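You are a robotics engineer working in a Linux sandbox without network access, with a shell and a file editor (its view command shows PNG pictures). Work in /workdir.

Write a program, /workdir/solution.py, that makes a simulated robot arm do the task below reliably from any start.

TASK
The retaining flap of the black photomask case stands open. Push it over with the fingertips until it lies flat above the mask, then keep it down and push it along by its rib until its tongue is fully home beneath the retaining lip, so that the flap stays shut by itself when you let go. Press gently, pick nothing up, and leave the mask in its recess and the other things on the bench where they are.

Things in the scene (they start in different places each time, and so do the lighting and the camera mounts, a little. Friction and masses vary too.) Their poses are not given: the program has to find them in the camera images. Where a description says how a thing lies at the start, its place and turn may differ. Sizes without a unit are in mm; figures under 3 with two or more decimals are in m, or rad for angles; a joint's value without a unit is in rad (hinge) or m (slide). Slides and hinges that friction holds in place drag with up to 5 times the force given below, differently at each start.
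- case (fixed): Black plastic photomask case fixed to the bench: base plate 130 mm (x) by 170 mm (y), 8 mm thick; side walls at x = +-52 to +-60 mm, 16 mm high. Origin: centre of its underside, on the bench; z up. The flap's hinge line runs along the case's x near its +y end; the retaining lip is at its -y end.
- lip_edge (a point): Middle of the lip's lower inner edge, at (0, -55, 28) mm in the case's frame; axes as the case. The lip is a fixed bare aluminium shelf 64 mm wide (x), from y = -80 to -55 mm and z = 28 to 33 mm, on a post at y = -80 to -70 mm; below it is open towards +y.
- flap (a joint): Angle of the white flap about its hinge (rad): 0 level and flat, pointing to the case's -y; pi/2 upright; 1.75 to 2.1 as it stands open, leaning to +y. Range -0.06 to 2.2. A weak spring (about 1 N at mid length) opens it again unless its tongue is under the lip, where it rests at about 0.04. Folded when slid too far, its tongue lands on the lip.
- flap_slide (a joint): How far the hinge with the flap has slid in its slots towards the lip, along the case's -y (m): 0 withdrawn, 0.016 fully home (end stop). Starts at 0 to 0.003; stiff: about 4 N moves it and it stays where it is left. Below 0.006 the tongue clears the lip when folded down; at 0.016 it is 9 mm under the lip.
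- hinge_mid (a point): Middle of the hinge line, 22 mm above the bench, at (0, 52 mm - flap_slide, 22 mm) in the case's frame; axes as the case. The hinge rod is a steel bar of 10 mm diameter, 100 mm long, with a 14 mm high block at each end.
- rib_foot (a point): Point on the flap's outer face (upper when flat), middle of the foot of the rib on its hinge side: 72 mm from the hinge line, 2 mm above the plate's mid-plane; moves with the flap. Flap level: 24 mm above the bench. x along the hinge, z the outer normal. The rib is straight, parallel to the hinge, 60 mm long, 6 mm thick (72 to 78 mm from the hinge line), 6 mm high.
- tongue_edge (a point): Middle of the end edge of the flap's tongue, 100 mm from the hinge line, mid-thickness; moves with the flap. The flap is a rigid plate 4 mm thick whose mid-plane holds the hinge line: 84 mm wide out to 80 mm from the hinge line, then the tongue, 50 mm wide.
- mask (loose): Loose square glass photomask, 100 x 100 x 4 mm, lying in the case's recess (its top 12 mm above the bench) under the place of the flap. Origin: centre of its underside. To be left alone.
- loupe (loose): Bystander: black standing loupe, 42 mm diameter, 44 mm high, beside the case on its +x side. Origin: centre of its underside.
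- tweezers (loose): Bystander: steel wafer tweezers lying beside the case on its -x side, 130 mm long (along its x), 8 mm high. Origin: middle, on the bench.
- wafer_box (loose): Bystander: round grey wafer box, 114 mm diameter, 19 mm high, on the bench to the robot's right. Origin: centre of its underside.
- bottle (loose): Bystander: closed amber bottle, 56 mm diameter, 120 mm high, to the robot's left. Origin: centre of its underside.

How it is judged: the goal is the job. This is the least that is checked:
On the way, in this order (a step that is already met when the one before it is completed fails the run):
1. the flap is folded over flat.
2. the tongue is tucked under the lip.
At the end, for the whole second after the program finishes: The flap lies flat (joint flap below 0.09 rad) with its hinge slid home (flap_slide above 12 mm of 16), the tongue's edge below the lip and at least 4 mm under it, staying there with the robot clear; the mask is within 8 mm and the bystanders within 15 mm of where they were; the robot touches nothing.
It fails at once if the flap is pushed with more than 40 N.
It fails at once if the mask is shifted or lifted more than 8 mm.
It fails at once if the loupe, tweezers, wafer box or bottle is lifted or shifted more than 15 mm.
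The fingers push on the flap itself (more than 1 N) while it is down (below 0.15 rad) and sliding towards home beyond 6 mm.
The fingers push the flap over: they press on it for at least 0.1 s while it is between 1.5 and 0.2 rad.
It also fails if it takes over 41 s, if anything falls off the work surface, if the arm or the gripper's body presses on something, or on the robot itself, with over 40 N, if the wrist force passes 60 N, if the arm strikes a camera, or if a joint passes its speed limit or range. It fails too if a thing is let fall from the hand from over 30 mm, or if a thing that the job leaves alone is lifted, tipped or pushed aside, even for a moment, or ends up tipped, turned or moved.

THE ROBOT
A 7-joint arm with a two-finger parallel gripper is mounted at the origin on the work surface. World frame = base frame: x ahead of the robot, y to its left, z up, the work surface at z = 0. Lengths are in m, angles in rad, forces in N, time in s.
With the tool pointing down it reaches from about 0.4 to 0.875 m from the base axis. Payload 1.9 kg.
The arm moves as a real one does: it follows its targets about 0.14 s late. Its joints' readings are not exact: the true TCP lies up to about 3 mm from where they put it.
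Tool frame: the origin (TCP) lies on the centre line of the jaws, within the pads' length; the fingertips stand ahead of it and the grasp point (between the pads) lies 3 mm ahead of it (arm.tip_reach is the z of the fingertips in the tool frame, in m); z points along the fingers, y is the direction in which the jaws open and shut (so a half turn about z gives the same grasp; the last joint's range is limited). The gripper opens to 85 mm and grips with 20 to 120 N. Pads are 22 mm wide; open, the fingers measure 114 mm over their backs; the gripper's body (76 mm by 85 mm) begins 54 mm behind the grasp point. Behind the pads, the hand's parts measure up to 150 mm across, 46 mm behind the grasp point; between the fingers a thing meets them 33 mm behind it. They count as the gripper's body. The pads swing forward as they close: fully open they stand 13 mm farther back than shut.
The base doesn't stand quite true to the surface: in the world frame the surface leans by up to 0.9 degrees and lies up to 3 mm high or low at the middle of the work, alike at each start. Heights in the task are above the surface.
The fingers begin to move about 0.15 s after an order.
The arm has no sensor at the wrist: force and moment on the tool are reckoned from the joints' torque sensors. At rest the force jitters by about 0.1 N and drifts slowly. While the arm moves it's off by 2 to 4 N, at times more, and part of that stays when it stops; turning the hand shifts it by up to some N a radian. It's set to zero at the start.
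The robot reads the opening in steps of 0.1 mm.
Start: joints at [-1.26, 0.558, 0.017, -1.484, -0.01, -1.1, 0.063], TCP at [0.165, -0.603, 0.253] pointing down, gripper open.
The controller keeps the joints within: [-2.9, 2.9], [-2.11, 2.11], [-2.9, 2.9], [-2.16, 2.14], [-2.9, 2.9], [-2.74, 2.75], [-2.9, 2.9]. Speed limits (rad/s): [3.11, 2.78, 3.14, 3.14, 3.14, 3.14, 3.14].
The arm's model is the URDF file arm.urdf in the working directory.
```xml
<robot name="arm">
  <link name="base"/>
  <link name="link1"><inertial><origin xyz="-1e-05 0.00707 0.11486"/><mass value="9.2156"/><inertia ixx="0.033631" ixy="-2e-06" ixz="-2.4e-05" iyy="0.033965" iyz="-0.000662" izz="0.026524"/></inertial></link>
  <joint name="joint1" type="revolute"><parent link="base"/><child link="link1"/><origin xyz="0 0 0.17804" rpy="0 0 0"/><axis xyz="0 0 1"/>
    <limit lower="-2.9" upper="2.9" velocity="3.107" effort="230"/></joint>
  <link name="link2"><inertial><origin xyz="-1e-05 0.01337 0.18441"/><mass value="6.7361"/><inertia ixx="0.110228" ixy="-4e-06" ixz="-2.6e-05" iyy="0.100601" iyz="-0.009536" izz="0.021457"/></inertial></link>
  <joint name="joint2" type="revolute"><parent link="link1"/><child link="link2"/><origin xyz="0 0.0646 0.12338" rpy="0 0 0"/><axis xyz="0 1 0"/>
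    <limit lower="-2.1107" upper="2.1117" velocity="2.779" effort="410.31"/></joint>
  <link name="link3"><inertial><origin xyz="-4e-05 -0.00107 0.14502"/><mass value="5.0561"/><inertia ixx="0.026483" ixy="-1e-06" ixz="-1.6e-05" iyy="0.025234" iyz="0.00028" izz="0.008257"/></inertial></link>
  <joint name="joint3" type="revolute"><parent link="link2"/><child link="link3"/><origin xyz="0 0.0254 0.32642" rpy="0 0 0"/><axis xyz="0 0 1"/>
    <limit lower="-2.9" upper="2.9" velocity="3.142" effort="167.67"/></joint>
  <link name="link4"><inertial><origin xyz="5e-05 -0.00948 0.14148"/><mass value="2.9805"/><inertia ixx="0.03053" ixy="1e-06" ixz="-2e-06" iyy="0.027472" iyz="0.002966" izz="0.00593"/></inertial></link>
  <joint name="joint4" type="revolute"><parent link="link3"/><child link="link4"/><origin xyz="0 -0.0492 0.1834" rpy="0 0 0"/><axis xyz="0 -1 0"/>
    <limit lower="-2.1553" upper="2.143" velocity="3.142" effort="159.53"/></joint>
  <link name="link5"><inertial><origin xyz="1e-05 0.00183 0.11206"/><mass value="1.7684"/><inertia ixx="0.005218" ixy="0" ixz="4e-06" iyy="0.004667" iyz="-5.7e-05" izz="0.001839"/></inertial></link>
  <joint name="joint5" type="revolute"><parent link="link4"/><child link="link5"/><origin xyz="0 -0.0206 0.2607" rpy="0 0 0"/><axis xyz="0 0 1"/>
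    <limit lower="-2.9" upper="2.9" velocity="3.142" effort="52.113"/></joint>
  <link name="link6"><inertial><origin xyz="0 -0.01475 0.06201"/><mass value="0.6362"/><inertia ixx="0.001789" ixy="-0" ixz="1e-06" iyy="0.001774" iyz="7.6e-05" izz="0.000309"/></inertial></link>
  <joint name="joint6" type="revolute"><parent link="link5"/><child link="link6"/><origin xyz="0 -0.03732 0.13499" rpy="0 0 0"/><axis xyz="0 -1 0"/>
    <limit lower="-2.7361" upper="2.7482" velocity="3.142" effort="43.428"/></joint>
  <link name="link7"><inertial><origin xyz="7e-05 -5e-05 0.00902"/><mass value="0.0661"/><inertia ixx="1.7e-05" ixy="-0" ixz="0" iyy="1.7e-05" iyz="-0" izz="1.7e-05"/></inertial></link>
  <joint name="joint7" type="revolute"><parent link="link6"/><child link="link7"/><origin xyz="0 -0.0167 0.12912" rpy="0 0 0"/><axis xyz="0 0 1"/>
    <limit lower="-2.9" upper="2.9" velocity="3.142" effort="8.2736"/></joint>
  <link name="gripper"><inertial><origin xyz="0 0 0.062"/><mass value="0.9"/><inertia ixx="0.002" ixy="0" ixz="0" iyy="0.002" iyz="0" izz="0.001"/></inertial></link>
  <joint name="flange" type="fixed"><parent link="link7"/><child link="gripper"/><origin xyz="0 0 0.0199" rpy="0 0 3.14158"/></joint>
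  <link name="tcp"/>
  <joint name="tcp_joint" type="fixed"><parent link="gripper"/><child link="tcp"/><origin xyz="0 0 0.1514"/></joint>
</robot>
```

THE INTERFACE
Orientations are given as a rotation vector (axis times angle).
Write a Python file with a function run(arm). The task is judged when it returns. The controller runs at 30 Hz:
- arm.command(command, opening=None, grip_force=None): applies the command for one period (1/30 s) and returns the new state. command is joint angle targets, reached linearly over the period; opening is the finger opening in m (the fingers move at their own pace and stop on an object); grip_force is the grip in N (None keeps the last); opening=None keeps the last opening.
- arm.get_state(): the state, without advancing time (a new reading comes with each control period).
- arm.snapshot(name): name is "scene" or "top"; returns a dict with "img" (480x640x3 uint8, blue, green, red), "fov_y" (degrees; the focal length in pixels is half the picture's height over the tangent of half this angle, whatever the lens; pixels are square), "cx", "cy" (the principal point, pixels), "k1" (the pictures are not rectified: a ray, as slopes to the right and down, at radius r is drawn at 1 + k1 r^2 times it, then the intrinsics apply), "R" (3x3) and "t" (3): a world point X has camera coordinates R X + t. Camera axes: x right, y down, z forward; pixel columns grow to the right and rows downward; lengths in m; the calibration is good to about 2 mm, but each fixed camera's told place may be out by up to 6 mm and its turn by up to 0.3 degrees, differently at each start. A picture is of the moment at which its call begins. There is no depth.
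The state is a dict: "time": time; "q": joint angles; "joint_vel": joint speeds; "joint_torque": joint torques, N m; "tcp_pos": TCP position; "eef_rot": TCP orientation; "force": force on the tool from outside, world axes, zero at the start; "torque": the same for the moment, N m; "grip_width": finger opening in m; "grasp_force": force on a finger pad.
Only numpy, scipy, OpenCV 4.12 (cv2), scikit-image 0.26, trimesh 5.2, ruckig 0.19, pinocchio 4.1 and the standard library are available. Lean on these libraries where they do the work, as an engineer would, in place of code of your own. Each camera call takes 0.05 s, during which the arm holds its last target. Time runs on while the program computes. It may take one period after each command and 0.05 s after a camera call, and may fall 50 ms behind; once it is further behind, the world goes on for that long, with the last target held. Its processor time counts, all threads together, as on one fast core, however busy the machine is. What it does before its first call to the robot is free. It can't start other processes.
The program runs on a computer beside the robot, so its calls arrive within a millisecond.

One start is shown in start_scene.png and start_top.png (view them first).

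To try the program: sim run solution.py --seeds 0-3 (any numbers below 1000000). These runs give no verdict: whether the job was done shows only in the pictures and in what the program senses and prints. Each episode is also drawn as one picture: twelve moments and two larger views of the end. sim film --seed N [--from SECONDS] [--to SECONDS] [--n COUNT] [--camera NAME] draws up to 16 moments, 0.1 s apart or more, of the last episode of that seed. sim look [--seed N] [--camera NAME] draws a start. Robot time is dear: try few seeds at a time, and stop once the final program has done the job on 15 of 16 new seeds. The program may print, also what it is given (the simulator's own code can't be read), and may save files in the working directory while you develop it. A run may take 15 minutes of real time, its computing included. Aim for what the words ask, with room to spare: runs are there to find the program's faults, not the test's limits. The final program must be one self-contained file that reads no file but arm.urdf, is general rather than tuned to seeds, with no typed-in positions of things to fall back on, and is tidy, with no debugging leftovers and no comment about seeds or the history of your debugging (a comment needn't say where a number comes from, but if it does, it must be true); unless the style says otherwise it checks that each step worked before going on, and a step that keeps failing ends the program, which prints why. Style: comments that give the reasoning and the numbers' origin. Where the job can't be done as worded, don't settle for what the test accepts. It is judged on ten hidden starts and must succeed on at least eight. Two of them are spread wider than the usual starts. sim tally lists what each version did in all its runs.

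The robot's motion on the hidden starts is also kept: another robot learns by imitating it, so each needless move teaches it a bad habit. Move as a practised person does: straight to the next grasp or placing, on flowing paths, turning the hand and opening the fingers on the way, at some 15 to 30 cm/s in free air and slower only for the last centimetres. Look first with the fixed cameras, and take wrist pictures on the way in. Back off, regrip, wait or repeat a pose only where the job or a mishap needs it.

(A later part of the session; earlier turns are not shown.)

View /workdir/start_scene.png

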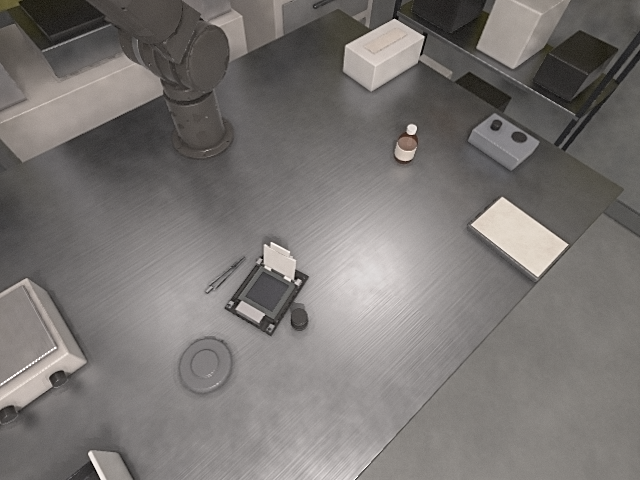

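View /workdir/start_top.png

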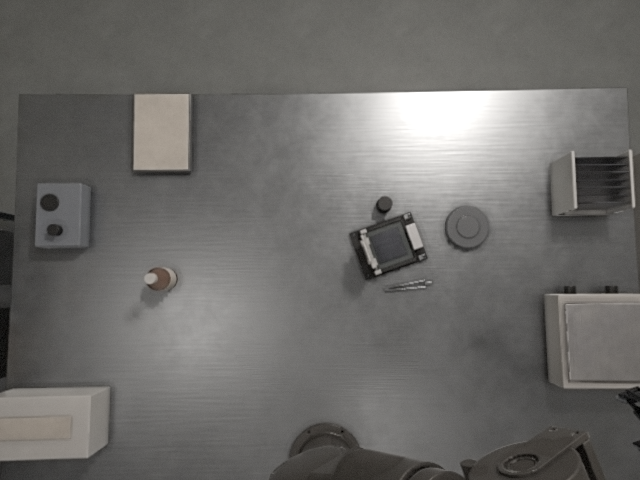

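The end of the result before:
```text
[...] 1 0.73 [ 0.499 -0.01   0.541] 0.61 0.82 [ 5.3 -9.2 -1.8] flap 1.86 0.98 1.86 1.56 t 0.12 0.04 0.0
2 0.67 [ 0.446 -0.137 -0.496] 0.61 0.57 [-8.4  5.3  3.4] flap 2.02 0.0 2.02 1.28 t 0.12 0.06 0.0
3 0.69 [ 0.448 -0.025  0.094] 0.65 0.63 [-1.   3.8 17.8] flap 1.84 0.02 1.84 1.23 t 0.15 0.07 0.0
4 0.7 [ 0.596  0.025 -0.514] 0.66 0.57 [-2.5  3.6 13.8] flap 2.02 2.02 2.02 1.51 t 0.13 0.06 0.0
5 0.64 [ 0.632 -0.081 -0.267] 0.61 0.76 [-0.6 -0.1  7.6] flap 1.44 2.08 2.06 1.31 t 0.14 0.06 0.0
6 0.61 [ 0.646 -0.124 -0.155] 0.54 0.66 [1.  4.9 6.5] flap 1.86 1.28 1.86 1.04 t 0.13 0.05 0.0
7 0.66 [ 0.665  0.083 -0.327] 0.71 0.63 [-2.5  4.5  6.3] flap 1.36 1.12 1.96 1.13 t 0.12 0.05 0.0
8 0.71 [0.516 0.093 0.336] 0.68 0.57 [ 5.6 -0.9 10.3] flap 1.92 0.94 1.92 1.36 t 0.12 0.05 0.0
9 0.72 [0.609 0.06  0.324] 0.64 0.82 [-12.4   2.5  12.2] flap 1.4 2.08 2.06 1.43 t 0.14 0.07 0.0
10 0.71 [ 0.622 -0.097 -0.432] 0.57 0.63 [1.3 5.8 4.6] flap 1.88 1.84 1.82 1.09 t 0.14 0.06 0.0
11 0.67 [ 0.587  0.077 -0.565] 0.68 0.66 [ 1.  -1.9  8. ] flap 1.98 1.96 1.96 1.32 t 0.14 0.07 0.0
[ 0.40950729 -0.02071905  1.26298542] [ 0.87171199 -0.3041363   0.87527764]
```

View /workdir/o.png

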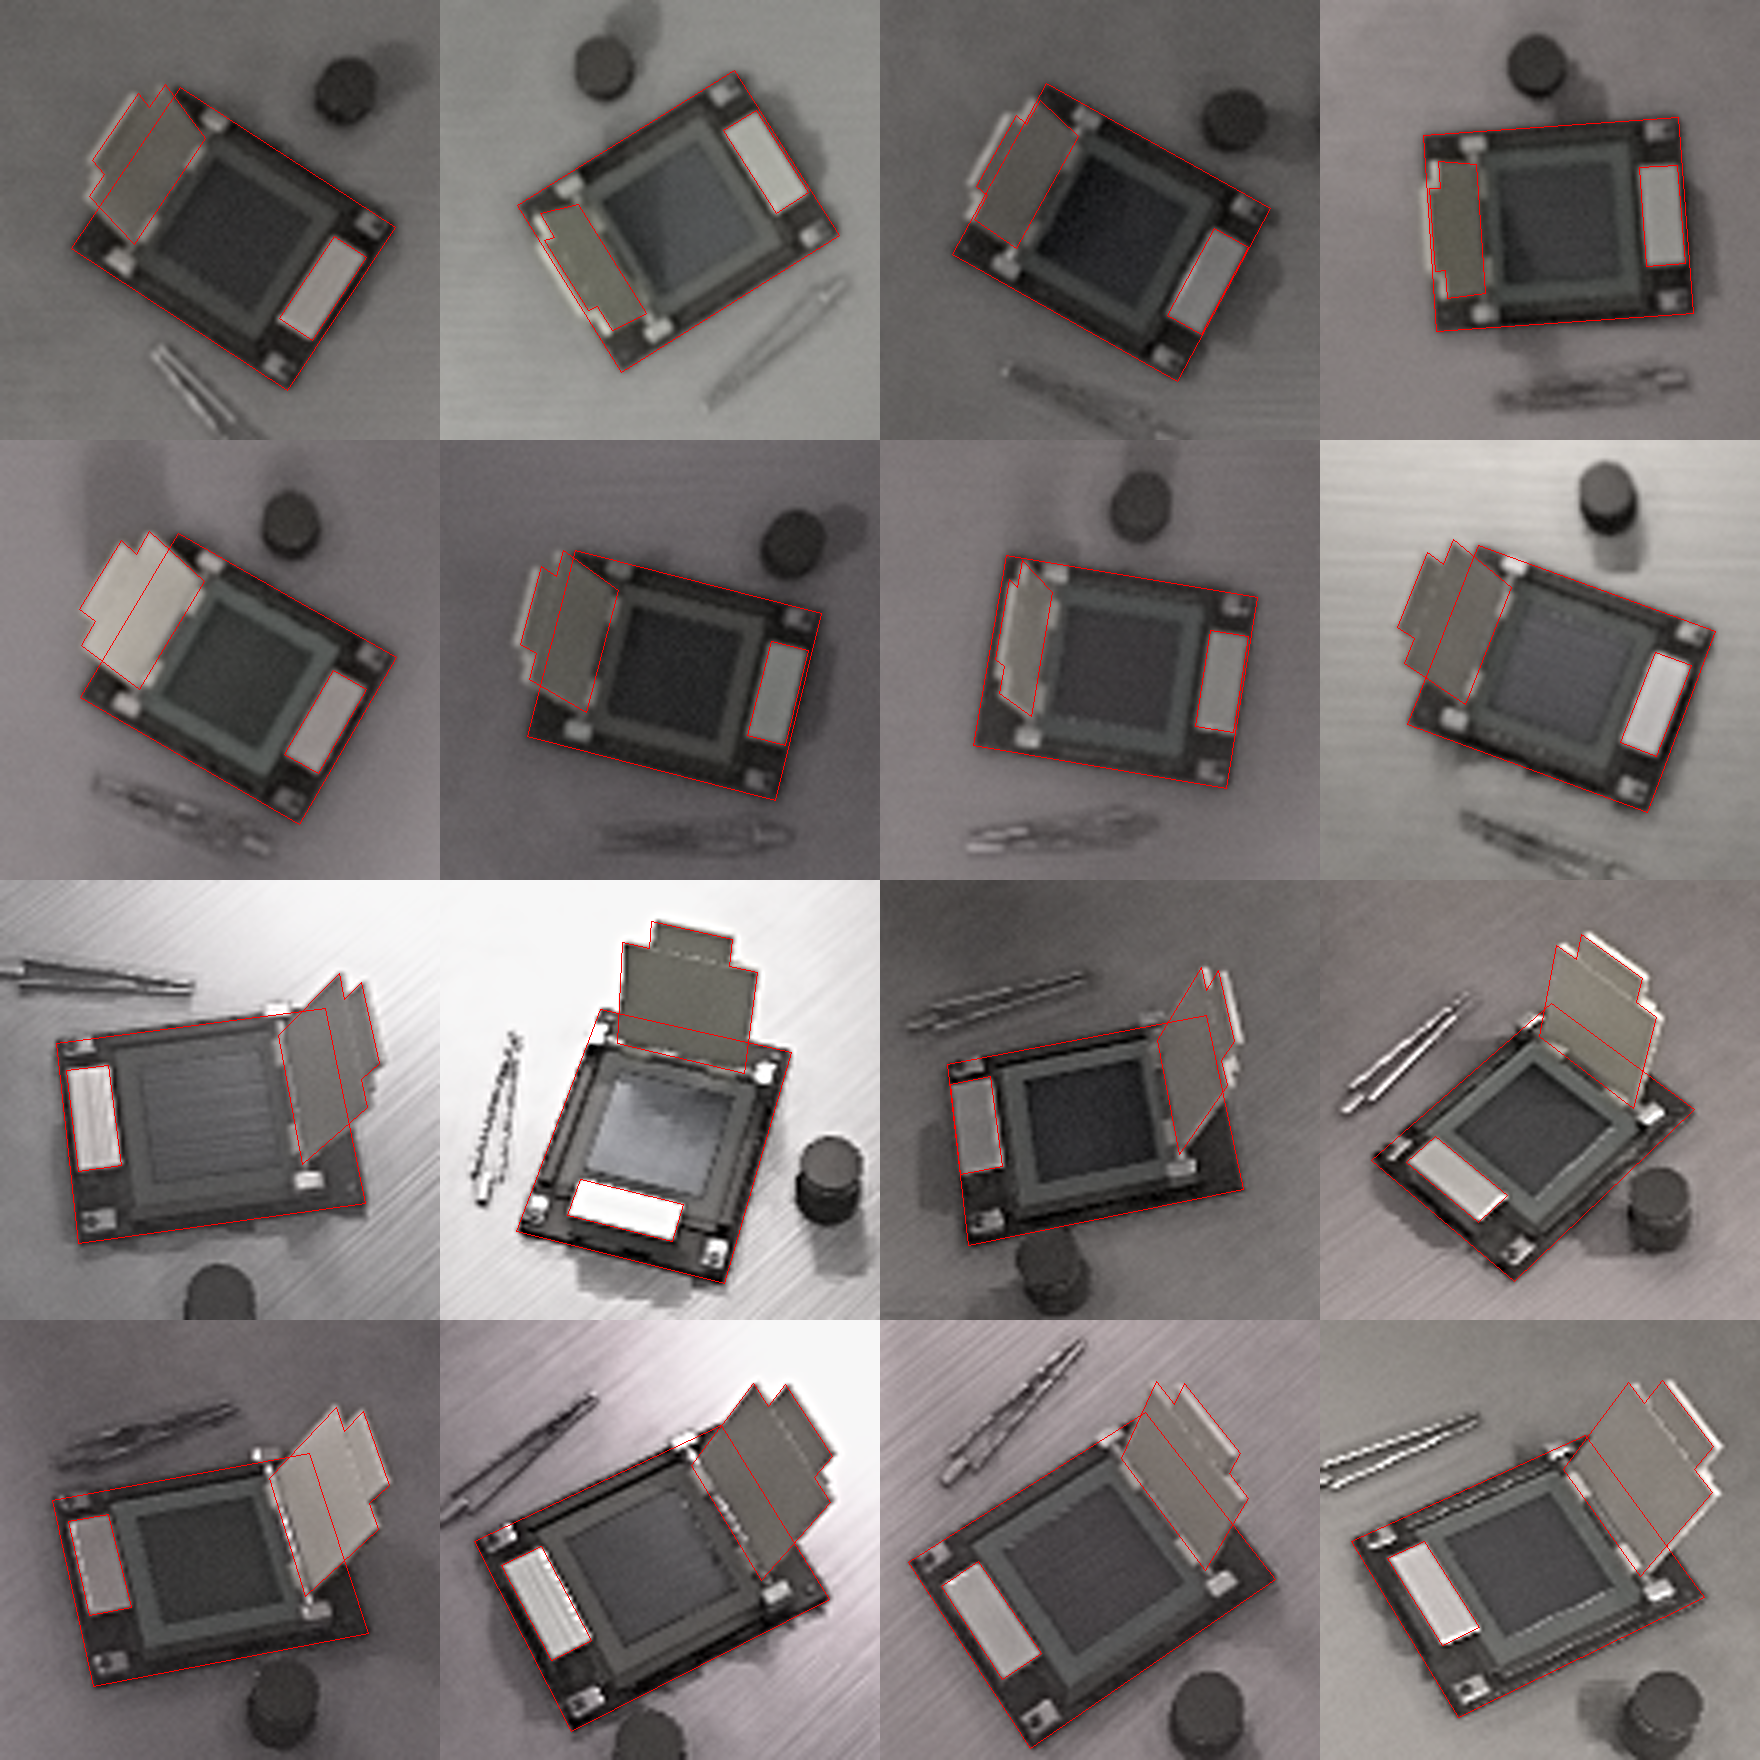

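```bash
cd /workdir; cat > mot.py <<'E'

import pinocchio as pin
DT = 1 / 30
PAD_HALF = 0.011
PUSH_R = 0.056
SWEEP_R = 0.048
LEAN_BACK, LEAN_END = np.radians(25), np.radians(-4)


def smoothstep(u):
    u = np.clip(u, 0, 1)
    return u * u * (3 - 2 * u)


class Robot:
    """The arm, steered by the leading edge of its shut fingertips."""

    def __init__(self, arm):
        self.arm = arm
        self.model = pin.buildModelFromUrdf("arm.urdf")
        self.data = self.model.createData()
        self.frame = self.model.getFrameId("tcp")
        self.edge = np.array([PAD_HALF, 0, arm.tip_reach])
        self.state = arm.get_state()
        self.q = np.array(self.state["q"])
        self.log = []; self.tag=0

    def pose(self, q):
        m = pin.framesForwardKinematics(self.model, self.data, q) or self.data.oMf[self.frame]
        return m.translation + m.rotation @ self.edge, m.rotation.copy()

    def solve(self, q, point, R):
        goal = point - R @ self.edge
        for _ in range(60):
            J = pin.computeFrameJacobian(self.model, self.data, q, self.frame, pin.LOCAL_WORLD_ALIGNED)
            m = pin.updateFramePlacement(self.model, self.data, self.frame)
            error = np.r_[goal - m.translation, pin.log3(R @ m.rotation.T)]
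            if np.linalg.norm(error) < 1e-5:
                return q
            JW = J * np.array([1, 1, .2, 1, .5, 1, 2])
            step = JW.T @ np.linalg.solve(JW @ J.T + 1e-6 * np.eye(6), error)
            q = q + step * min(1, 0.3 / abs(step).max())
        raise Failure("the case is out of the arm's reach")
E
cat vis.py mot.py > tmp.py; cat > tr.py <<'E'
from tmp import *
class A:
    tip_reach=.022
    def get_state(s): return dict(q=[-1.26, 0.558, 0.017, -1.484, -0.01, -1.1, 0.063])
r=Robot(A());print(r.pose(r.q))
for x in(.36,.40,.44,.48,.6,.7,.76):
  for yaw in(-.8,0,.8):
    c=Case(x,0,yaw);o=[]
    for p,a in(((0,.13,.11),LEAN_BACK),((0,.09,.07),LEAN_BACK),((0,0,.022),LEAN_END),((0,-.04,.022),LEAN_END)):
        R=c.R@Rotation.from_euler('x',-a).as_matrix()@np.array([[0,-1,0],[-1,0,0],[0,0,-1.]])
        q=r.solve(r.q,c.to_world(p),R);o.append(q[3])
    print(x,yaw,np.round(o,2),q.round(2))
E
python3 tr.py
```

```text
(array([ 0.16807442, -0.61336732,  0.23125471]), array([[ 2.63616784e-01, -9.64627488e-01, -1.86316244e-05],
       [-9.64627433e-01, -2.63616775e-01,  3.33755699e-04],
       [-3.26861530e-04, -7.00110278e-05, -9.99999944e-01]]))
0.36 -0.8 [-1.76 -1.88 -2.36 -2.42] [-0.04  0.54  0.04 -2.42  0.22 -0.13  2.14]
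0.36 0 [-2.19 -2.25 -2.36 -2.35] [-0.11  0.55  0.08 -2.35  0.12 -0.25  1.41]
0.36 0.8 [-2.78 -2.55 -2.36 -2.28] [-0.08  0.57  0.1  -2.28 -0.01 -0.34  0.79]
0.4 -0.8 [-1.65 -1.77 -2.26 -2.33] [-0.03  0.56  0.03 -2.33  0.17 -0.2   2.2 ]
0.4 0 [-2.1  -2.16 -2.26 -2.25] [-0.1   0.58  0.08 -2.25  0.09 -0.32  1.44]
0.4 0.8 [-2.7  -2.49 -2.26 -2.18] [-0.08  0.6   0.1  -2.18 -0.02 -0.41  0.8 ]
0.44 -0.8 [-1.53 -1.65 -2.17 -2.23] [-0.03  0.59  0.02 -2.23  0.13 -0.27  2.24]
0.44 0 [-2.01 -2.07 -2.16 -2.15] [-0.1   0.61  0.08 -2.15  0.07 -0.38  1.47]
0.44 0.8 [-2.61 -2.42 -2.16 -2.08] [-0.08  0.64  0.11 -2.08 -0.03 -0.48  0.81]
0.48 -0.8 [-1.4  -1.53 -2.06 -2.13] [-0.02  0.62  0.02 -2.13  0.1  -0.34  2.27]
0.48 0 [-1.91 -1.96 -2.06 -2.05] [-0.09  0.65  0.08 -2.05  0.05 -0.45  1.49]
0.48 0.8 [-2.5  -2.34 -2.05 -1.97] [-0.08  0.68  0.11 -1.97 -0.04 -0.55  0.81]
0.6 -0.8 [-0.9  -1.08 -1.74 -1.81] [-0.03  0.74  0.04 -1.81  0.05 -0.54  2.33]
0.6 0 [-1.58 -1.63 -1.73 -1.72] [-0.09  0.77  0.09 -1.72  0.01 -0.65  1.54]
0.6 0.8 [-2.2  -2.11 -1.72 -1.62] [-0.08  0.81  0.13 -1.62 -0.06 -0.76  0.83]
Traceback (most recent call last):
  File "/workdir/tr.py", line 11, in <module>
    q=r.solve(r.q,c.to_world(p),R);o.append(q[3])
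  File "/workdir/tmp.py", line 182, in solve
    raise Failure("the case is out of the arm's reach")
tmp.Failure: the case is out of the arm's reach
```

```bash
cd /workdir; cat > mot.py <<'E'

import pinocchio as pin
from scipy.ndimage import gaussian_filter1d
DT = 1 / 30
PAD_HALF = 0.011
PUSH_R = 0.056
SWEEP_R = 0.048
LEAN_BACK, LEAN_END = np.radians(20), np.radians(-4)
LEVEL = HINGE_Z + FLAP_SKIN
ACCEL = 0.6


def smoothstep(u):
    u = np.clip(u, 0, 1)
    return u * u * (3 - 2 * u)


class Robot:
    """The arm, steered by the leading edge of its shut fingertips."""

    def __init__(self, arm):
        self.arm = arm
        self.model = pin.buildModelFromUrdf("arm.urdf")
        self.data = self.model.createData()
        self.frame = self.model.getFrameId("tcp")
        self.edge = np.array([PAD_HALF, 0, arm.tip_reach])
        self.state = arm.get_state()
        self.q = np.array(self.state["q"])
        self.log = []; self.tag=0

    def pose(self, q):
        pin.framesForwardKinematics(self.model, self.data, q)
        tcp = self.data.oMf[self.frame]
        return tcp.act(self.edge), tcp.rotation.copy()

    def solve(self, q, point, R):
        goal = point - R @ self.edge
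        for _ in range(30):
            J = pin.computeFrameJacobian(self.model, self.data, q, self.frame, pin.LOCAL_WORLD_ALIGNED)
            tcp = pin.updateFramePlacement(self.model, self.data, self.frame)
            error = np.r_[goal - tcp.translation, pin.log3(R @ tcp.rotation.T)]
            if np.linalg.norm(error) < 1e-5:
                return q
            step = J.T @ np.linalg.solve(J @ J.T + 1e-6 * np.eye(6), error)
            q = q + step * min(1, 0.3 / abs(step).max())
        return None

    def comfortable(self, q, margin):
        return (q is not None and q[3] < -0.5
                and (q > self.model.lowerPositionLimit + margin).all()
                and (q < self.model.upperPositionLimit - margin).all())

    def send(self, q):
        self.q = q
        self.state = s = self.arm.command(q, opening=0.0, grip_force=40)
        self.log.append(np.r_[s['time'],self.tag,self.pose(q)[0],self.pose(s['q'])[0],s['force'],s['torque'],s['grip_width'],s['q'],s['joint_vel']])

    def go(self, point, R):
        q = self.solve(self.q, point, R)
        if not self.comfortable(q, 0.01):
            raise Failure("the hand ran out of reach")
        self.send(q)


def hand(case, lean, roll):
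    down = np.array([[0, -1, 0], [-1, 0, 0], [0, 0, -1.0]])
    return case.R @ Rotation.from_euler("XY", np.stack(np.broadcast_arrays(-lean, roll), -1)).as_matrix() @ down


def least_roll(robot, case, lean, places):
    for roll in sorted(np.radians(np.arange(-36, 37, 2)), key=abs):
        R = hand(case, lean, roll)
        if all(robot.comfortable(q := robot.solve(robot.q, p, R), 0.08) and q[3] < -0.8 for p in case.to_world(places)):
            return roll
    raise Failure("the case is out of the arm's reach")


def pace(points, limit, end_speed=0.0):
    ds = np.linalg.norm(np.diff(points, axis=0), axis=1)
    v = np.array(np.broadcast_to(limit, len(points)))
    v[0], v[-1] = 0, end_speed
    for i in range(len(ds)):
        v[i + 1] = min(v[i + 1], np.sqrt(v[i] ** 2 + 2 * ACCEL * ds[i]))
    for i in reversed(range(len(ds))):
        v[i] = min(v[i], np.sqrt(v[i + 1] ** 2 + 2 * ACCEL * ds[i]))
    t = np.r_[0, np.cumsum(2 * ds / (v[1:] + v[:-1]))]
    s = np.r_[0, np.cumsum(ds)]
    ticks = np.arange(-3 * DT, t[-1] + 3 * DT, DT)
    travel = gaussian_filter1d(np.interp(ticks, t, s), 1.5, mode="nearest")
    return np.interp(travel, s, np.arange(len(s)))


def bezier(controls, count):
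    return BPoly(np.array(controls)[:, None], [0, 1])(np.linspace(0, 1, count))
from scipy.interpolate import BPoly

def plan_fold(robot, case):
    start, R_start = robot.pose(robot.q)
    top, low, turn_y = 0.150, HINGE_Z + SWEEP_R, 0.090
    radius = (top - low) / 2
    a = np.linspace(0, np.pi, 60)
    hook = np.c_[0 * a, turn_y + radius * np.sin(a), low + radius * (1 + np.cos(a))]
    sweep = np.linspace(hook[-1], [0, HINGE_Y, low], 20)
    a = np.linspace(np.pi / 2, 0, 90)
    arc = np.c_[0 * a, HINGE_Y - PUSH_R * np.cos(a), HINGE_Z + SWEEP_R * np.sin(a)]
    press = np.linspace(arc[-1], arc[-1] - [0, 0, 0.014], 15)
    local = np.vstack([hook[1:], sweep[1:], arc[1:], press[1:]])

    over = case.to_world(hook[0])
    way = np.linalg.norm(over - start)
    around = np.cross([0, 0, 1], start / np.linalg.norm(start[:2]))
    heading = (over - start) / way + around * np.sign(around @ (over - start))
    heading[2] = 0
    approach = bezier([start, start + heading * way / 6, over - case.R[:, 1] * way / 4, over], 400)

    roll_back = least_roll(robot, case, LEAN_BACK, [hook[0], hook[30], hook[45], sweep[-1]])
    roll_end = least_roll(robot, case, LEAN_END, [press[-1], press[-1] - [0, 0.045, 0]])
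    righted = smoothstep((HINGE_Y + 0.01 - local[:, 1]) / (0.01 + 0.9 * PUSH_R))
    R_local = hand(case, LEAN_BACK + righted * (LEAN_END - LEAN_BACK), roll_back + righted * (roll_end - roll_back))
    turn = Rotation.from_matrix(R_local[0] @ R_start.T).as_rotvec()
    R_approach = Rotation.from_rotvec(smoothstep(np.linspace(0, 1, len(approach)))[:, None] * turn).as_matrix() @ R_start

    points = np.vstack([approach, case.to_world(local)])
    turns = Rotation.from_matrix(np.vstack([R_approach, R_local]))
    limit = np.r_[np.full(len(approach), 0.30), np.full(len(hook) - 1, 0.16), np.full(len(sweep) - 1, 0.10),
                  np.interp(local[len(hook)+len(sweep)-2:, 2] - LEVEL, [0.010, 0.028], [0.014, 0.08])]
    at = pace(points, limit)
    index = np.arange(len(points))
    points = interp1d(index, points, axis=0)(at)
    turns = Slerp(index, turns)(at).as_matrix()
    joints = [robot.q]
    for point, R in zip(points, turns):
        joints.append(robot.solve(joints[-1], point, R))
        if not robot.comfortable(joints[-1], 0.02):
            raise Failure("no path to the flap within the joints' ranges")
    robot.info=(np.degrees([roll_back,roll_end]).round(),)
    return np.array(joints[1:])
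from scipy.interpolate import interp1d
from scipy.spatial.transform import Slerp


def run(arm):
    import pickle
    cv2.setNumThreads(1)
    robot = Robot(arm)
    shots={n:arm.snapshot(n) for n in("top","scene")}
    top, scene = View(shots["top"]), View(shots["scene"])
    _, rough = search_case(top)
    ct, a = fit_case(top, rough, 0.006)
    cs, b = fit_case(scene, ct, 0.018)
    case = Case(*(ct.pose + cs.pose) / 2)
    plan = plan_fold(robot, case)
    print(case.pose, robot.info)
    base=[]
    for q in plan:
        robot.send(q)
        p = case.to_case(robot.pose(robot.state['q'])[0])
        if p[2] < LEVEL + 0.014:
            robot.tag=1
            base.append(robot.state['force'][2])
            if len(base)>4 and base[-1]-np.median(base)>5: break
    R=robot.pose(robot.q)[1]
    print('touch',p)
    robot.tag=2
    c=case.to_case(robot.pose(robot.q)[0]); 
    goal=p+[0,0,0.0025]
    for u in np.linspace(0,1,7)[1:]: robot.go(case.to_world(c+(goal-c)*u),R)
    robot.tag=3
    c=goal.copy();f0=None
    for i in range(120):
        c[1]-=0.018*DT; robot.go(case.to_world(c),R)
        f=robot.state['force']@case.R[:,1]
        if i==8:f0=f
        if f0 is not None and f-f0>25 or c[1]<-0.048: break
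    robot.tag=4
    c=case.to_case(robot.pose(robot.state['q'])[0])
    pts=bezier([c,c+[0,.01,0],c+[0,.012,.03],c+[0,.04,.10]],100)
    for p in interp1d(np.arange(100),pts,axis=0)(pace(pts,.2)): robot.go(case.to_world(p),R)
    for i in range(5): robot.send(robot.q)
    end={n:arm.snapshot(n) for n in("top","scene")}
    pickle.dump((np.array(robot.log),case.pose,ct.pose,cs.pose,shots,end),open('logs/%.3f_%.3f.pkl'%tuple(case.pose[:2]),'wb'))
E
mkdir -p logs; cat vis.py mot.py > tmp.py; cat > tr.py <<'E'
from tmp import *
import time
class A:
    tip_reach=.022
    def get_state(s): return dict(q=[-1.26, 0.558, 0.017, -1.484, -0.01, -1.1, 0.063])
r=Robot(A())
for x in(.38,.44,.55,.67,.74):
 for y in(-.2,.17):
  for yaw in(-.9,-.5,0,.5,.9):
    t=time.time()
    try:
        P=plan_fold(r,Case(x,y,yaw))
        print(x,y,yaw,r.info,len(P),(abs(np.diff(P,axis=0)).max(0)*30).round(1),P[-1].round(1),round(time.time()-t,2))
    except Failure as e: print(x,y,yaw,e)
E
python3 tr.py
```

```text
0.38 -0.2 -0.9 (array([0., 6.]),) 199 [1.1 0.4 0.6 0.6 0.5 0.4 1.7] [-0.4  0.7 -0.  -2.1  0.3 -0.5  1.7] 0.04
0.38 -0.2 -0.5 (array([0., 4.]),) 200 [1.3 0.4 0.8 0.6 0.5 0.5 1.5] [-0.5  0.7  0.  -2.1  0.1 -0.4  1.5] 0.03
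0.38 -0.2 0 (array([14.,  6.]),) 200 [1.2 0.3 0.7 0.6 0.6 0.4 1.3] [-0.5  0.7  0.1 -2.1 -0.1 -0.5  1.2] 0.04
0.38 -0.2 0.5 the case is out of the arm's reach
0.38 -0.2 0.9 the case is out of the arm's reach
0.38 0.17 -0.9 (array([24., 34.]),) 234 [0.8 0.3 0.3 0.7 0.6 0.7 1.2] [-0.1  0.8  0.2 -2.   0.6 -0.7  2.1] 0.08
0.38 0.17 -0.5 no path to the flap within the joints' ranges
0.38 0.17 0 no path to the flap within the joints' ranges
0.38 0.17 0.5 no path to the flap within the joints' ranges
0.38 0.17 0.9 no path to the flap within the joints' ranges
0.44 -0.2 -0.9 (array([0., 0.]),) 202 [1.  0.4 0.5 0.5 0.5 0.7 1.6] [-0.3  0.7 -0.1 -2.   0.3 -0.4  1.8] 0.03
0.44 -0.2 -0.5 (array([0., 0.]),) 203 [1.1 0.4 0.7 0.5 0.5 0.4 1.4] [-0.4  0.7  0.  -2.   0.1 -0.4  1.6] 0.03
0.44 -0.2 0 (array([2., 0.]),) 202 [1.5 0.4 1.  0.5 0.6 0.5 1.2] [-0.5  0.7  0.2 -2.1 -0.1 -0.4  1.3] 0.03
0.44 -0.2 0.5 (array([30.,  0.]),) 201 [1.6 0.5 1.  0.5 0.8 0.7 1.6] [-0.5  0.7  0.2 -2.1 -0.2 -0.5  0.9] 0.05
0.44 -0.2 0.9 the case is out of the arm's reach
0.44 0.17 -0.9 (array([26., 14.]),) 236 [0.8 0.5 0.2 0.9 0.3 1.2 1.2] [ 0.2  0.7  0.  -2.   0.4 -0.5  2.3] 0.07
0.44 0.17 -0.5 (array([6., 6.]),) 236 [0.8 0.4 0.2 0.7 0.4 1.  1.3] [ 0.3  0.7  0.1 -2.1  0.1 -0.4  2.4] 0.04
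0.44 0.17 0 no path to the flap within the joints' ranges
0.44 0.17 0.5 no path to the flap within the joints' ranges
0.44 0.17 0.9 no path to the flap within the joints' ranges
0.55 -0.2 -0.9 (array([0., 0.]),) 209 [0.9 0.4 0.3 0.7 0.5 0.8 1.4] [-0.2  0.8 -0.1 -1.7  0.3 -0.6  1.9] 0.03
0.55 -0.2 -0.5 (array([0., 0.]),) 209 [0.9 0.3 0.5 0.4 0.5 0.4 1.2] [-0.3  0.8 -0.  -1.7  0.1 -0.6  1.6] 0.03
0.55 -0.2 0 (array([0., 0.]),) 209 [1.1 0.3 0.8 0.4 0.5 0.4 1. ] [-0.4  0.8  0.1 -1.8 -0.  -0.6  1.3] 0.03
0.55 -0.2 0.5 (array([8., 0.]),) 207 [1.3 0.3 1.1 0.4 0.7 0.5 1.2] [-0.5  0.8  0.2 -1.8 -0.2 -0.7  0.9] 0.04
0.55 -0.2 0.9 (array([32.,  0.]),) 205 [1.6 0.5 1.2 0.4 1.  0.4 1.8] [-0.5  0.8  0.3 -1.8 -0.3 -0.7  0.6] 0.04
0.55 0.17 -0.9 the case is out of the arm's reach
0.55 0.17 -0.5 (array([0., 0.]),) 241 [0.8 0.4 0.2 0.8 0.4 1.1 1.2] [ 0.3  0.8  0.1 -1.8  0.  -0.5  2.4] 0.04
0.55 0.17 0 (array([0., 0.]),) 241 [0.8 0.3 0.4 0.5 0.5 0.6 1. ] [ 0.2  0.7  0.2 -1.8 -0.1 -0.5  2. ] 0.04
0.55 0.17 0.5 (array([0., 0.]),) 241 [1.  0.2 0.7 0.4 0.6 0.3 1. ] [ 0.1  0.7  0.3 -1.9 -0.3 -0.6  1.6] 0.03
0.55 0.17 0.9 (array([10.,  0.]),) 240 [1.1 0.3 0.7 0.5 0.7 0.3 1.2] [ 0.1  0.7  0.4 -1.9 -0.4 -0.6  1.3] 0.04
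0.67 -0.2 -0.9 (array([-12.,   0.]),) 218 [0.8 0.4 0.4 0.9 0.5 0.6 1.3] [-0.2  1.  -0.1 -1.4  0.2 -0.8  2.1] 0.04
0.67 -0.2 -0.5 (array([0., 0.]),) 218 [0.7 0.4 0.4 0.6 0.5 0.5 1.1] [-0.3  0.9 -0.  -1.4  0.1 -0.8  1.7] 0.03
0.67 -0.2 0 (array([0., 0.]),) 217 [0.8 0.3 0.6 0.3 0.5 0.3 0.8] [-0.3  0.9  0.1 -1.4 -0.  -0.8  1.3] 0.03
0.67 -0.2 0.5 (array([0., 0.]),) 215 [1.  0.3 0.9 0.6 0.5 0.9 0.9] [-0.4  0.9  0.2 -1.4 -0.2 -0.9  0.9] 0.03
0.67 -0.2 0.9 (array([0., 0.]),) 213 [1.  0.4 1.1 0.8 0.4 1.3 0.7] [-0.4  0.9  0.3 -1.4 -0.3 -0.9  0.6] 0.03
0.67 0.17 -0.9 the case is out of the arm's reach
0.67 0.17 -0.5 (array([-14.,   0.]),) 247 [0.8 0.4 0.4 1.  0.6 0.6 1.2] [ 0.3  0.9  0.  -1.5  0.  -0.7  2.3] 0.05
0.67 0.17 0 (array([0., 0.]),) 247 [0.7 0.3 0.3 0.6 0.5 0.6 0.9] [ 0.2  0.9  0.2 -1.5 -0.1 -0.8  1.9] 0.04
0.67 0.17 0.5 (array([0., 0.]),) 246 [0.8 0.2 0.6 0.4 0.5 0.3 0.8] [ 0.1  0.9  0.3 -1.5 -0.2 -0.8  1.5] 0.04
0.67 0.17 0.9 (array([0., 0.]),) 245 [1.  0.3 0.9 0.5 0.6 0.7 1. ] [ 0.1  0.9  0.4 -1.5 -0.3 -0.9  1.2] 0.04
0.74 -0.2 -0.9 (array([-34.,   0.]),) 223 [1.  0.6 0.9 0.9 0.6 0.7 1.3] [-0.1  1.1 -0.2 -1.1  0.3 -0.9  2.1] 0.07
0.74 -0.2 -0.5 (array([-8.,  0.]),) 223 [0.7 0.4 0.5 0.7 0.5 0.5 1. ] [-0.2  1.   0.  -1.1  0.1 -0.9  1.8] 0.03
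0.74 -0.2 0 (array([0., 0.]),) 223 [0.7 0.3 0.6 0.4 0.4 0.3 0.7] [-0.3  1.   0.1 -1.2 -0.1 -1.   1.4] 0.03
0.74 -0.2 0.5 (array([0., 0.]),) 221 [0.8 0.3 0.8 0.7 0.4 0.9 0.8] [-0.4  1.   0.3 -1.2 -0.2 -1.   1. ] 0.03
0.74 -0.2 0.9 (array([0., 0.]),) 218 [0.8 0.4 0.9 0.9 0.3 1.3 0.6] [-0.4  1.   0.3 -1.2 -0.3 -1.1  0.6] 0.03
0.74 0.17 -0.9 the case is out of the arm's reach
0.74 0.17 -0.5 the case is out of the arm's reach
0.74 0.17 0 (array([-2.,  0.]),) 251 [0.6 0.4 0.3 0.7 0.5 0.5 0.8] [ 0.2  1.   0.2 -1.2 -0.1 -0.9  1.9] 0.04
0.74 0.17 0.5 (array([0., 0.]),) 250 [0.7 0.3 0.6 0.4 0.5 0.3 0.7] [ 0.1  1.   0.3 -1.2 -0.2 -1.   1.5] 0.04
0.74 0.17 0.9 (array([0., 0.]),) 249 [0.8 0.3 0.8 0.6 0.5 0.7 0.9] [ 0.1  1.   0.4 -1.2 -0.3 -1.   1.1] 0.04
```

```bash
cd /workdir; python3 - <<'E'
s=open('mot.py').read()
a=s.index('def least_roll');b=s.index('def pace')
s=s[:a]+'''def attitude(robot, case, leans, places):
    choices = itertools.product(leans, np.radians(np.arange(-24, 25, 3)))
    for lean, roll in sorted(choices, key=lambda c: np.hypot(2 * (c[0] - leans[0]), c[1])):
        R = hand(case, lean, roll)
        if all(robot.comfortable(robot.solve(robot.q, p, R), 0.06) for p in places):
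            return np.array([lean, roll])
    raise Failure("the case is out of the arm's reach")


'''+s[b:]
s=s.replace("import pinocchio as pin","import pinocchio as pin, itertools").replace("q[3] < -0.5","q[3] < -0.5 - 4 * margin")
a=s.index('    over = case');b=s.index('    turn = Rot')
s=s[:a]+'''    over = case.to_world(hook[0])
    ends = np.array([start, over - 0.06 * case.R[:, 1], over])
    first, handle, last = np.c_[np.arctan2(ends[:, 1], ends[:, 0]), np.hypot(ends[:, 0], ends[:, 1]), ends[:, 2]]
    bearing, reach, height = bezier([first, (first + handle) / 2, handle, last], 400).T
    approach = np.c_[reach * np.cos(bearing), reach * np.sin(bearing), height]

    back = attitude(robot, case, LEAN_BACK * np.linspace(1, 0, 6), np.vstack([case.to_world([hook[30], hook[45], sweep[-1], hook[0]]), approach[-60]]))
    end = attitude(robot, case, [LEAN_END], case.to_world([press[-1], press[-1] - [0, 0.045, 0]]))
    righted = smoothstep((HINGE_Y + 0.01 - local[:, 1]) / (0.01 + 0.9 * PUSH_R))
    R_local = hand(case, *(back + righted[:, None] * (end - back)).T)
'''+s[b:]
s=s.replace("np.degrees([roll_back,roll_end])","np.degrees([*back,end[1]])")
open('mot.py','w').write(s)
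E
cat vis.py mot.py > tmp.py; sed -i 's/(.38,.44,.55,.67,.74)/(.39,.42,.45,.67,.73)/;s/(-.2,.17)/(-.19,0,.16)/;s/-.9,-.5,0,.5,.9/-.85,-.5,0,.5,.85/' tr.py; python3 tr.py
```

```text
0.39 -0.19 -0.85 (array([20.,  0.,  3.]),) 202 [1.  0.4 0.6 0.4 0.5 0.5 1.6] [-0.4  0.7 -0.  -2.1  0.3 -0.4  1.7] 0.03
0.39 -0.19 -0.5 (array([20.,  0.,  3.]),) 203 [1.3 0.4 0.8 0.4 0.5 0.4 1.5] [-0.4  0.7  0.  -2.1  0.1 -0.4  1.5] 0.03
0.39 -0.19 0 no path to the flap within the joints' ranges
0.39 -0.19 0.5 the case is out of the arm's reach
0.39 -0.19 0.85 the case is out of the arm's reach
0.39 0 -0.85 (array([20.,  0., 21.]),) 222 [1.2 0.4 0.6 0.4 0.7 0.4 1.3] [-0.2  0.7  0.1 -2.   0.4 -0.7  1.9] 0.04
0.39 0 -0.5 (array([20.,  0., 18.]),) 224 [1.3 0.3 0.6 0.3 0.7 0.4 1.3] [-0.1  0.7  0.1 -2.1  0.2 -0.7  1.8] 0.04
0.39 0 0 (array([20.,  9., 15.]),) 225 [1.1 0.3 0.5 0.3 0.6 0.4 1.2] [-0.1  0.7  0.1 -2.1 -0.  -0.6  1.6] 0.05
0.39 0 0.5 the case is out of the arm's reach
0.39 0 0.85 the case is out of the arm's reach
0.39 0.16 -0.85 the case is out of the arm's reach
0.39 0.16 -0.5 (array([20.,  9., 18.]),) 244 [0.8 0.3 0.4 0.5 0.6 0.6 1. ] [ 0.2  0.7  0.1 -2.   0.3 -0.6  2. ] 0.05
0.39 0.16 0 (array([20.,  6., 12.]),) 245 [0.9 0.3 0.4 0.3 0.6 0.4 1. ] [ 0.2  0.7  0.2 -2.1  0.1 -0.6  1.9] 0.04
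0.39 0.16 0.5 (array([20., 15., 12.]),) 245 [0.9 0.3 0.4 0.2 0.5 0.4 1. ] [ 0.3  0.7  0.2 -2.1 -0.1 -0.6  1.7] 0.06
0.39 0.16 0.85 (array([ 0., 24., 12.]),) 244 [0.6 0.3 0.2 0.2 0.2 0.5 0.5] [ 0.3  0.7  0.2 -2.1 -0.3 -0.6  1.5] 0.1
0.42 -0.19 -0.85 (array([20.,  0.,  0.]),) 203 [0.9 0.4 0.5 0.5 0.5 0.7 1.5] [-0.3  0.7 -0.1 -2.1  0.3 -0.4  1.8] 0.03
0.42 -0.19 -0.5 (array([20.,  0.,  0.]),) 204 [1.2 0.4 0.7 0.3 0.5 0.4 1.4] [-0.4  0.7  0.  -2.1  0.1 -0.4  1.6] 0.03
0.42 -0.19 0 (array([20.,  6.,  0.]),) 204 [1.4 0.4 0.9 0.4 0.6 0.4 1.2] [-0.5  0.7  0.1 -2.1 -0.1 -0.4  1.3] 0.04
0.42 -0.19 0.5 the case is out of the arm's reach
0.42 -0.19 0.85 the case is out of the arm's reach
0.42 0 -0.85 (array([20.,  0., 15.]),) 223 [1.  0.4 0.5 0.5 0.7 0.5 1.2] [-0.1  0.7  0.  -2.   0.4 -0.6  2. ] 0.04
0.42 0 -0.5 (array([20.,  0., 12.]),) 225 [1.1 0.3 0.6 0.3 0.6 0.4 1.2] [-0.1  0.7  0.1 -2.1  0.2 -0.6  1.9] 0.04
0.42 0 0 (array([20.,  3.,  9.]),) 226 [1.2 0.3 0.7 0.3 0.6 0.4 1.2] [-0.1  0.7  0.1 -2.1 -0.  -0.5  1.6] 0.04
0.42 0 0.5 (array([20., 24.,  9.]),) 225 [1.  0.3 0.5 0.3 0.5 0.5 1.2] [-0.   0.7  0.2 -2.1 -0.2 -0.5  1.4] 0.07
0.42 0 0.85 the case is out of the arm's reach
0.42 0.16 -0.85 (array([16., 15., 18.]),) 242 [0.6 0.3 0.2 0.7 0.5 0.8 0.9] [ 0.2  0.7  0.  -2.   0.5 -0.6  2.2] 0.06
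0.42 0.16 -0.5 (array([20.,  6., 12.]),) 244 [0.7 0.4 0.3 0.6 0.5 0.8 0.9] [ 0.2  0.7  0.1 -2.   0.3 -0.6  2.1] 0.05
0.42 0.16 0 (array([20.,  0.,  6.]),) 246 [1.  0.3 0.6 0.3 0.6 0.5 1. ] [ 0.3  0.7  0.2 -2.1  0.  -0.5  1.9] 0.04
0.42 0.16 0.5 (array([20., 12.,  6.]),) 246 [1.  0.3 0.5 0.2 0.5 0.5 1. ] [ 0.2  0.7  0.2 -2.1 -0.2 -0.5  1.6] 0.05
0.42 0.16 0.85 (array([20., 24.,  6.]),) 244 [1.  0.4 0.4 0.3 0.5 0.7 1.1] [ 0.2  0.7  0.3 -2.1 -0.3 -0.5  1.4] 0.07
0.45 -0.19 -0.85 (array([20.,  0.,  0.]),) 205 [0.9 0.4 0.5 0.5 0.5 0.7 1.4] [-0.3  0.7 -0.1 -2.   0.3 -0.4  1.8] 0.03
0.45 -0.19 -0.5 (array([20.,  0.,  0.]),) 206 [1.1 0.4 0.7 0.3 0.5 0.4 1.3] [-0.4  0.7  0.  -2.   0.2 -0.4  1.6] 0.03
0.45 -0.19 0 (array([20.,  0.,  0.]),) 206 [1.5 0.4 1.1 0.4 0.6 0.4 1.2] [-0.5  0.7  0.1 -2.  -0.1 -0.4  1.3] 0.03
0.45 -0.19 0.5 (array([12., 24.,  0.]),) 204 [1.2 0.3 0.7 0.3 0.6 0.5 1.2] [-0.5  0.7  0.2 -2.1 -0.2 -0.5  0.9] 0.06
0.45 -0.19 0.85 the case is out of the arm's reach
0.45 0 -0.85 (array([20.,  0.,  6.]),) 224 [0.8 0.4 0.4 0.6 0.5 0.8 1.2] [ 0.   0.7 -0.  -2.   0.3 -0.5  2.1] 0.04
0.45 0 -0.5 (array([20.,  0.,  3.]),) 226 [0.9 0.4 0.5 0.5 0.5 0.6 1.1] [ 0.   0.7  0.  -2.1  0.2 -0.4  1.9] 0.04
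0.45 0 0 (array([20.,  0.,  3.]),) 226 [1.2 0.3 0.8 0.3 0.6 0.4 1.1] [-0.1  0.7  0.1 -2.1 -0.  -0.4  1.6] 0.04
0.45 0 0.5 no path to the flap within the joints' ranges
0.45 0 0.85 the case is out of the arm's reach
0.45 0.16 -0.85 (array([16., 15.,  3.]),) 243 [0.6 0.4 0.2 0.8 0.3 1.2 0.9] [ 0.4  0.7 -0.1 -2.   0.4 -0.4  2.4] 0.05
0.45 0.16 -0.5 (array([20.,  3.,  3.]),) 245 [0.7 0.4 0.3 0.7 0.4 1.  0.9] [ 0.4  0.7  0.  -2.   0.2 -0.4  2.2] 0.04
0.45 0.16 0 (array([20.,  0.,  0.]),) 246 [0.9 0.4 0.5 0.4 0.5 0.7 0.9] [ 0.3  0.7  0.1 -2.1 -0.  -0.4  2. ] 0.04
0.45 0.16 0.5 (array([20.,  6.,  0.]),) 246 [1.1 0.3 0.6 0.2 0.6 0.5 1.1] [ 0.2  0.7  0.2 -2.1 -0.2 -0.4  1.6] 0.04
0.45 0.16 0.85 (array([20., 21.,  0.]),) 244 [1.1 0.4 0.6 0.3 0.6 0.8 1.2] [ 0.2  0.7  0.3 -2.1 -0.3 -0.4  1.4] 0.07
0.67 -0.19 -0.85 (array([20., -6.,  0.]),) 222 [0.6 0.4 0.3 0.7 0.5 0.7 1.1] [-0.2  0.9 -0.1 -1.4  0.2 -0.8  2. ] 0.04
0.67 -0.19 -0.5 (array([20.,  0.,  0.]),) 222 [0.6 0.3 0.4 0.5 0.5 0.5 0.9] [-0.2  0.9 -0.  -1.4  0.1 -0.8  1.7] 0.03
0.67 -0.19 0 (array([20.,  0.,  0.]),) 220 [0.8 0.2 0.6 0.2 0.5 0.3 0.8] [-0.3  0.9  0.1 -1.4 -0.  -0.8  1.3] 0.04
0.67 -0.19 0.5 (array([20.,  0.,  0.]),) 218 [1.  0.3 0.9 0.6 0.4 0.9 0.8] [-0.4  0.9  0.2 -1.4 -0.2 -0.9  0.9] 0.03
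0.67 -0.19 0.85 (array([20.,  0.,  0.]),) 215 [1.  0.4 1.1 0.8 0.4 1.2 0.7] [-0.4  0.9  0.3 -1.4 -0.3 -0.9  0.7] 0.03
0.67 0 -0.85 (array([16., -9.,  0.]),) 238 [0.6 0.4 0.3 0.7 0.5 0.7 1. ] [ 0.1  0.9 -0.1 -1.5  0.2 -0.7  2.3] 0.04
0.67 0 -0.5 (array([20.,  0.,  0.]),) 238 [0.6 0.4 0.3 0.7 0.5 0.8 0.8] [ 0.1  0.9 -0.  -1.5  0.1 -0.7  2. ] 0.04
0.67 0 0 (array([20.,  0.,  0.]),) 238 [0.8 0.3 0.5 0.2 0.5 0.3 0.7] [-0.   0.9  0.1 -1.5 -0.  -0.8  1.6] 0.04
0.67 0 0.5 (array([20.,  0.,  0.]),) 236 [1.  0.3 0.8 0.3 0.5 0.5 0.9] [-0.1  0.9  0.2 -1.5 -0.1 -0.8  1.2] 0.03
0.67 0 0.85 (array([20.,  0.,  0.]),) 233 [1.1 0.3 1.1 0.6 0.6 0.9 1. ] [-0.2  0.9  0.3 -1.5 -0.3 -0.8  1. ] 0.03
0.67 0.16 -0.85 (array([4., 0., 0.]),) 254 [0.5 0.4 0.2 0.7 0.2 0.5 0.8] [ 0.3  0.9 -0.1 -1.4  0.2 -0.7  2.5] 0.11
0.67 0.16 -0.5 (array([16., -6.,  0.]),) 255 [0.5 0.4 0.2 0.7 0.4 0.7 0.7] [ 0.3  0.9 -0.  -1.4  0.1 -0.7  2.3] 0.04
0.67 0.16 0 (array([20.,  0.,  0.]),) 255 [0.6 0.3 0.4 0.4 0.5 0.5 0.6] [ 0.2  0.9  0.1 -1.5 -0.  -0.8  1.8] 0.03
0.67 0.16 0.5 (array([20.,  0.,  0.]),) 253 [0.8 0.2 0.6 0.1 0.5 0.3 0.8] [ 0.1  0.9  0.2 -1.5 -0.1 -0.8  1.4] 0.04
0.67 0.16 0.85 (array([20.,  0.,  0.]),) 251 [1.  0.3 0.9 0.4 0.6 0.6 0.9] [ 0.1  0.9  0.3 -1.5 -0.2 -0.8  1.2] 0.04
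0.73 -0.19 -0.85 (array([ 12., -15.,   0.]),) 227 [0.6 0.3 0.4 0.6 0.4 0.4 1. ] [-0.2  1.  -0.1 -1.2  0.2 -0.9  2.1] 0.07
0.73 -0.19 -0.5 (array([20., -3.,  0.]),) 227 [0.6 0.3 0.4 0.6 0.5 0.5 0.9] [-0.2  1.  -0.  -1.2  0.1 -0.9  1.8] 0.04
0.73 -0.19 0 (array([20.,  0.,  0.]),) 225 [0.7 0.2 0.6 0.2 0.4 0.3 0.7] [-0.3  1.   0.1 -1.2 -0.  -1.   1.4] 0.03
0.73 -0.19 0.5 (array([20.,  0.,  0.]),) 222 [0.8 0.3 0.8 0.6 0.4 0.9 0.8] [-0.3  1.   0.2 -1.2 -0.2 -1.   1. ] 0.03
0.73 -0.19 0.85 (array([20.,  0.,  0.]),) 220 [0.8 0.4 0.9 0.9 0.3 1.3 0.7] [-0.4  1.   0.3 -1.2 -0.3 -1.   0.7] 0.03
0.73 0 -0.85 (array([  8., -15.,   0.]),) 242 [0.6 0.3 0.4 0.7 0.4 0.5 0.9] [ 0.1  1.  -0.1 -1.3  0.2 -0.8  2.3] 0.1
0.73 0 -0.5 (array([20., -9.,  0.]),) 243 [0.6 0.4 0.4 0.6 0.5 0.5 0.8] [ 0.   1.  -0.  -1.3  0.1 -0.8  2. ] 0.04
0.73 0 0 (array([20.,  0.,  0.]),) 242 [0.7 0.2 0.4 0.3 0.5 0.3 0.6] [-0.   1.   0.1 -1.3 -0.  -0.9  1.6] 0.04
0.73 0 0.5 (array([20.,  0.,  0.]),) 240 [0.9 0.2 0.7 0.4 0.5 0.5 0.8] [-0.1  1.   0.2 -1.3 -0.2 -0.9  1.2] 0.04
0.73 0 0.85 (array([20.,  0.,  0.]),) 237 [0.9 0.3 0.9 0.7 0.5 1.  0.9] [-0.1  1.   0.3 -1.3 -0.3 -0.9  0.9] 0.04
0.73 0.16 -0.85 the case is out of the arm's reach
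0.73 0.16 -0.5 (array([ 16., -21.,   0.]),) 259 [0.7 0.4 0.5 0.7 0.6 0.5 0.8] [ 0.3  1.  -0.  -1.2  0.1 -0.9  2.2] 0.08
0.73 0.16 0 (array([20.,  0.,  0.]),) 259 [0.5 0.3 0.3 0.5 0.5 0.5 0.6] [ 0.2  1.   0.1 -1.2 -0.  -0.9  1.8] 0.04
0.73 0.16 0.5 (array([20.,  0.,  0.]),) 257 [0.7 0.2 0.6 0.2 0.5 0.3 0.7] [ 0.1  1.   0.2 -1.3 -0.2 -0.9  1.4] 0.04
0.73 0.16 0.85 (array([20.,  0.,  0.]),) 254 [0.8 0.2 0.8 0.5 0.5 0.7 0.8] [ 0.1  1.   0.3 -1.3 -0.2 -1.   1.1] 0.04
```

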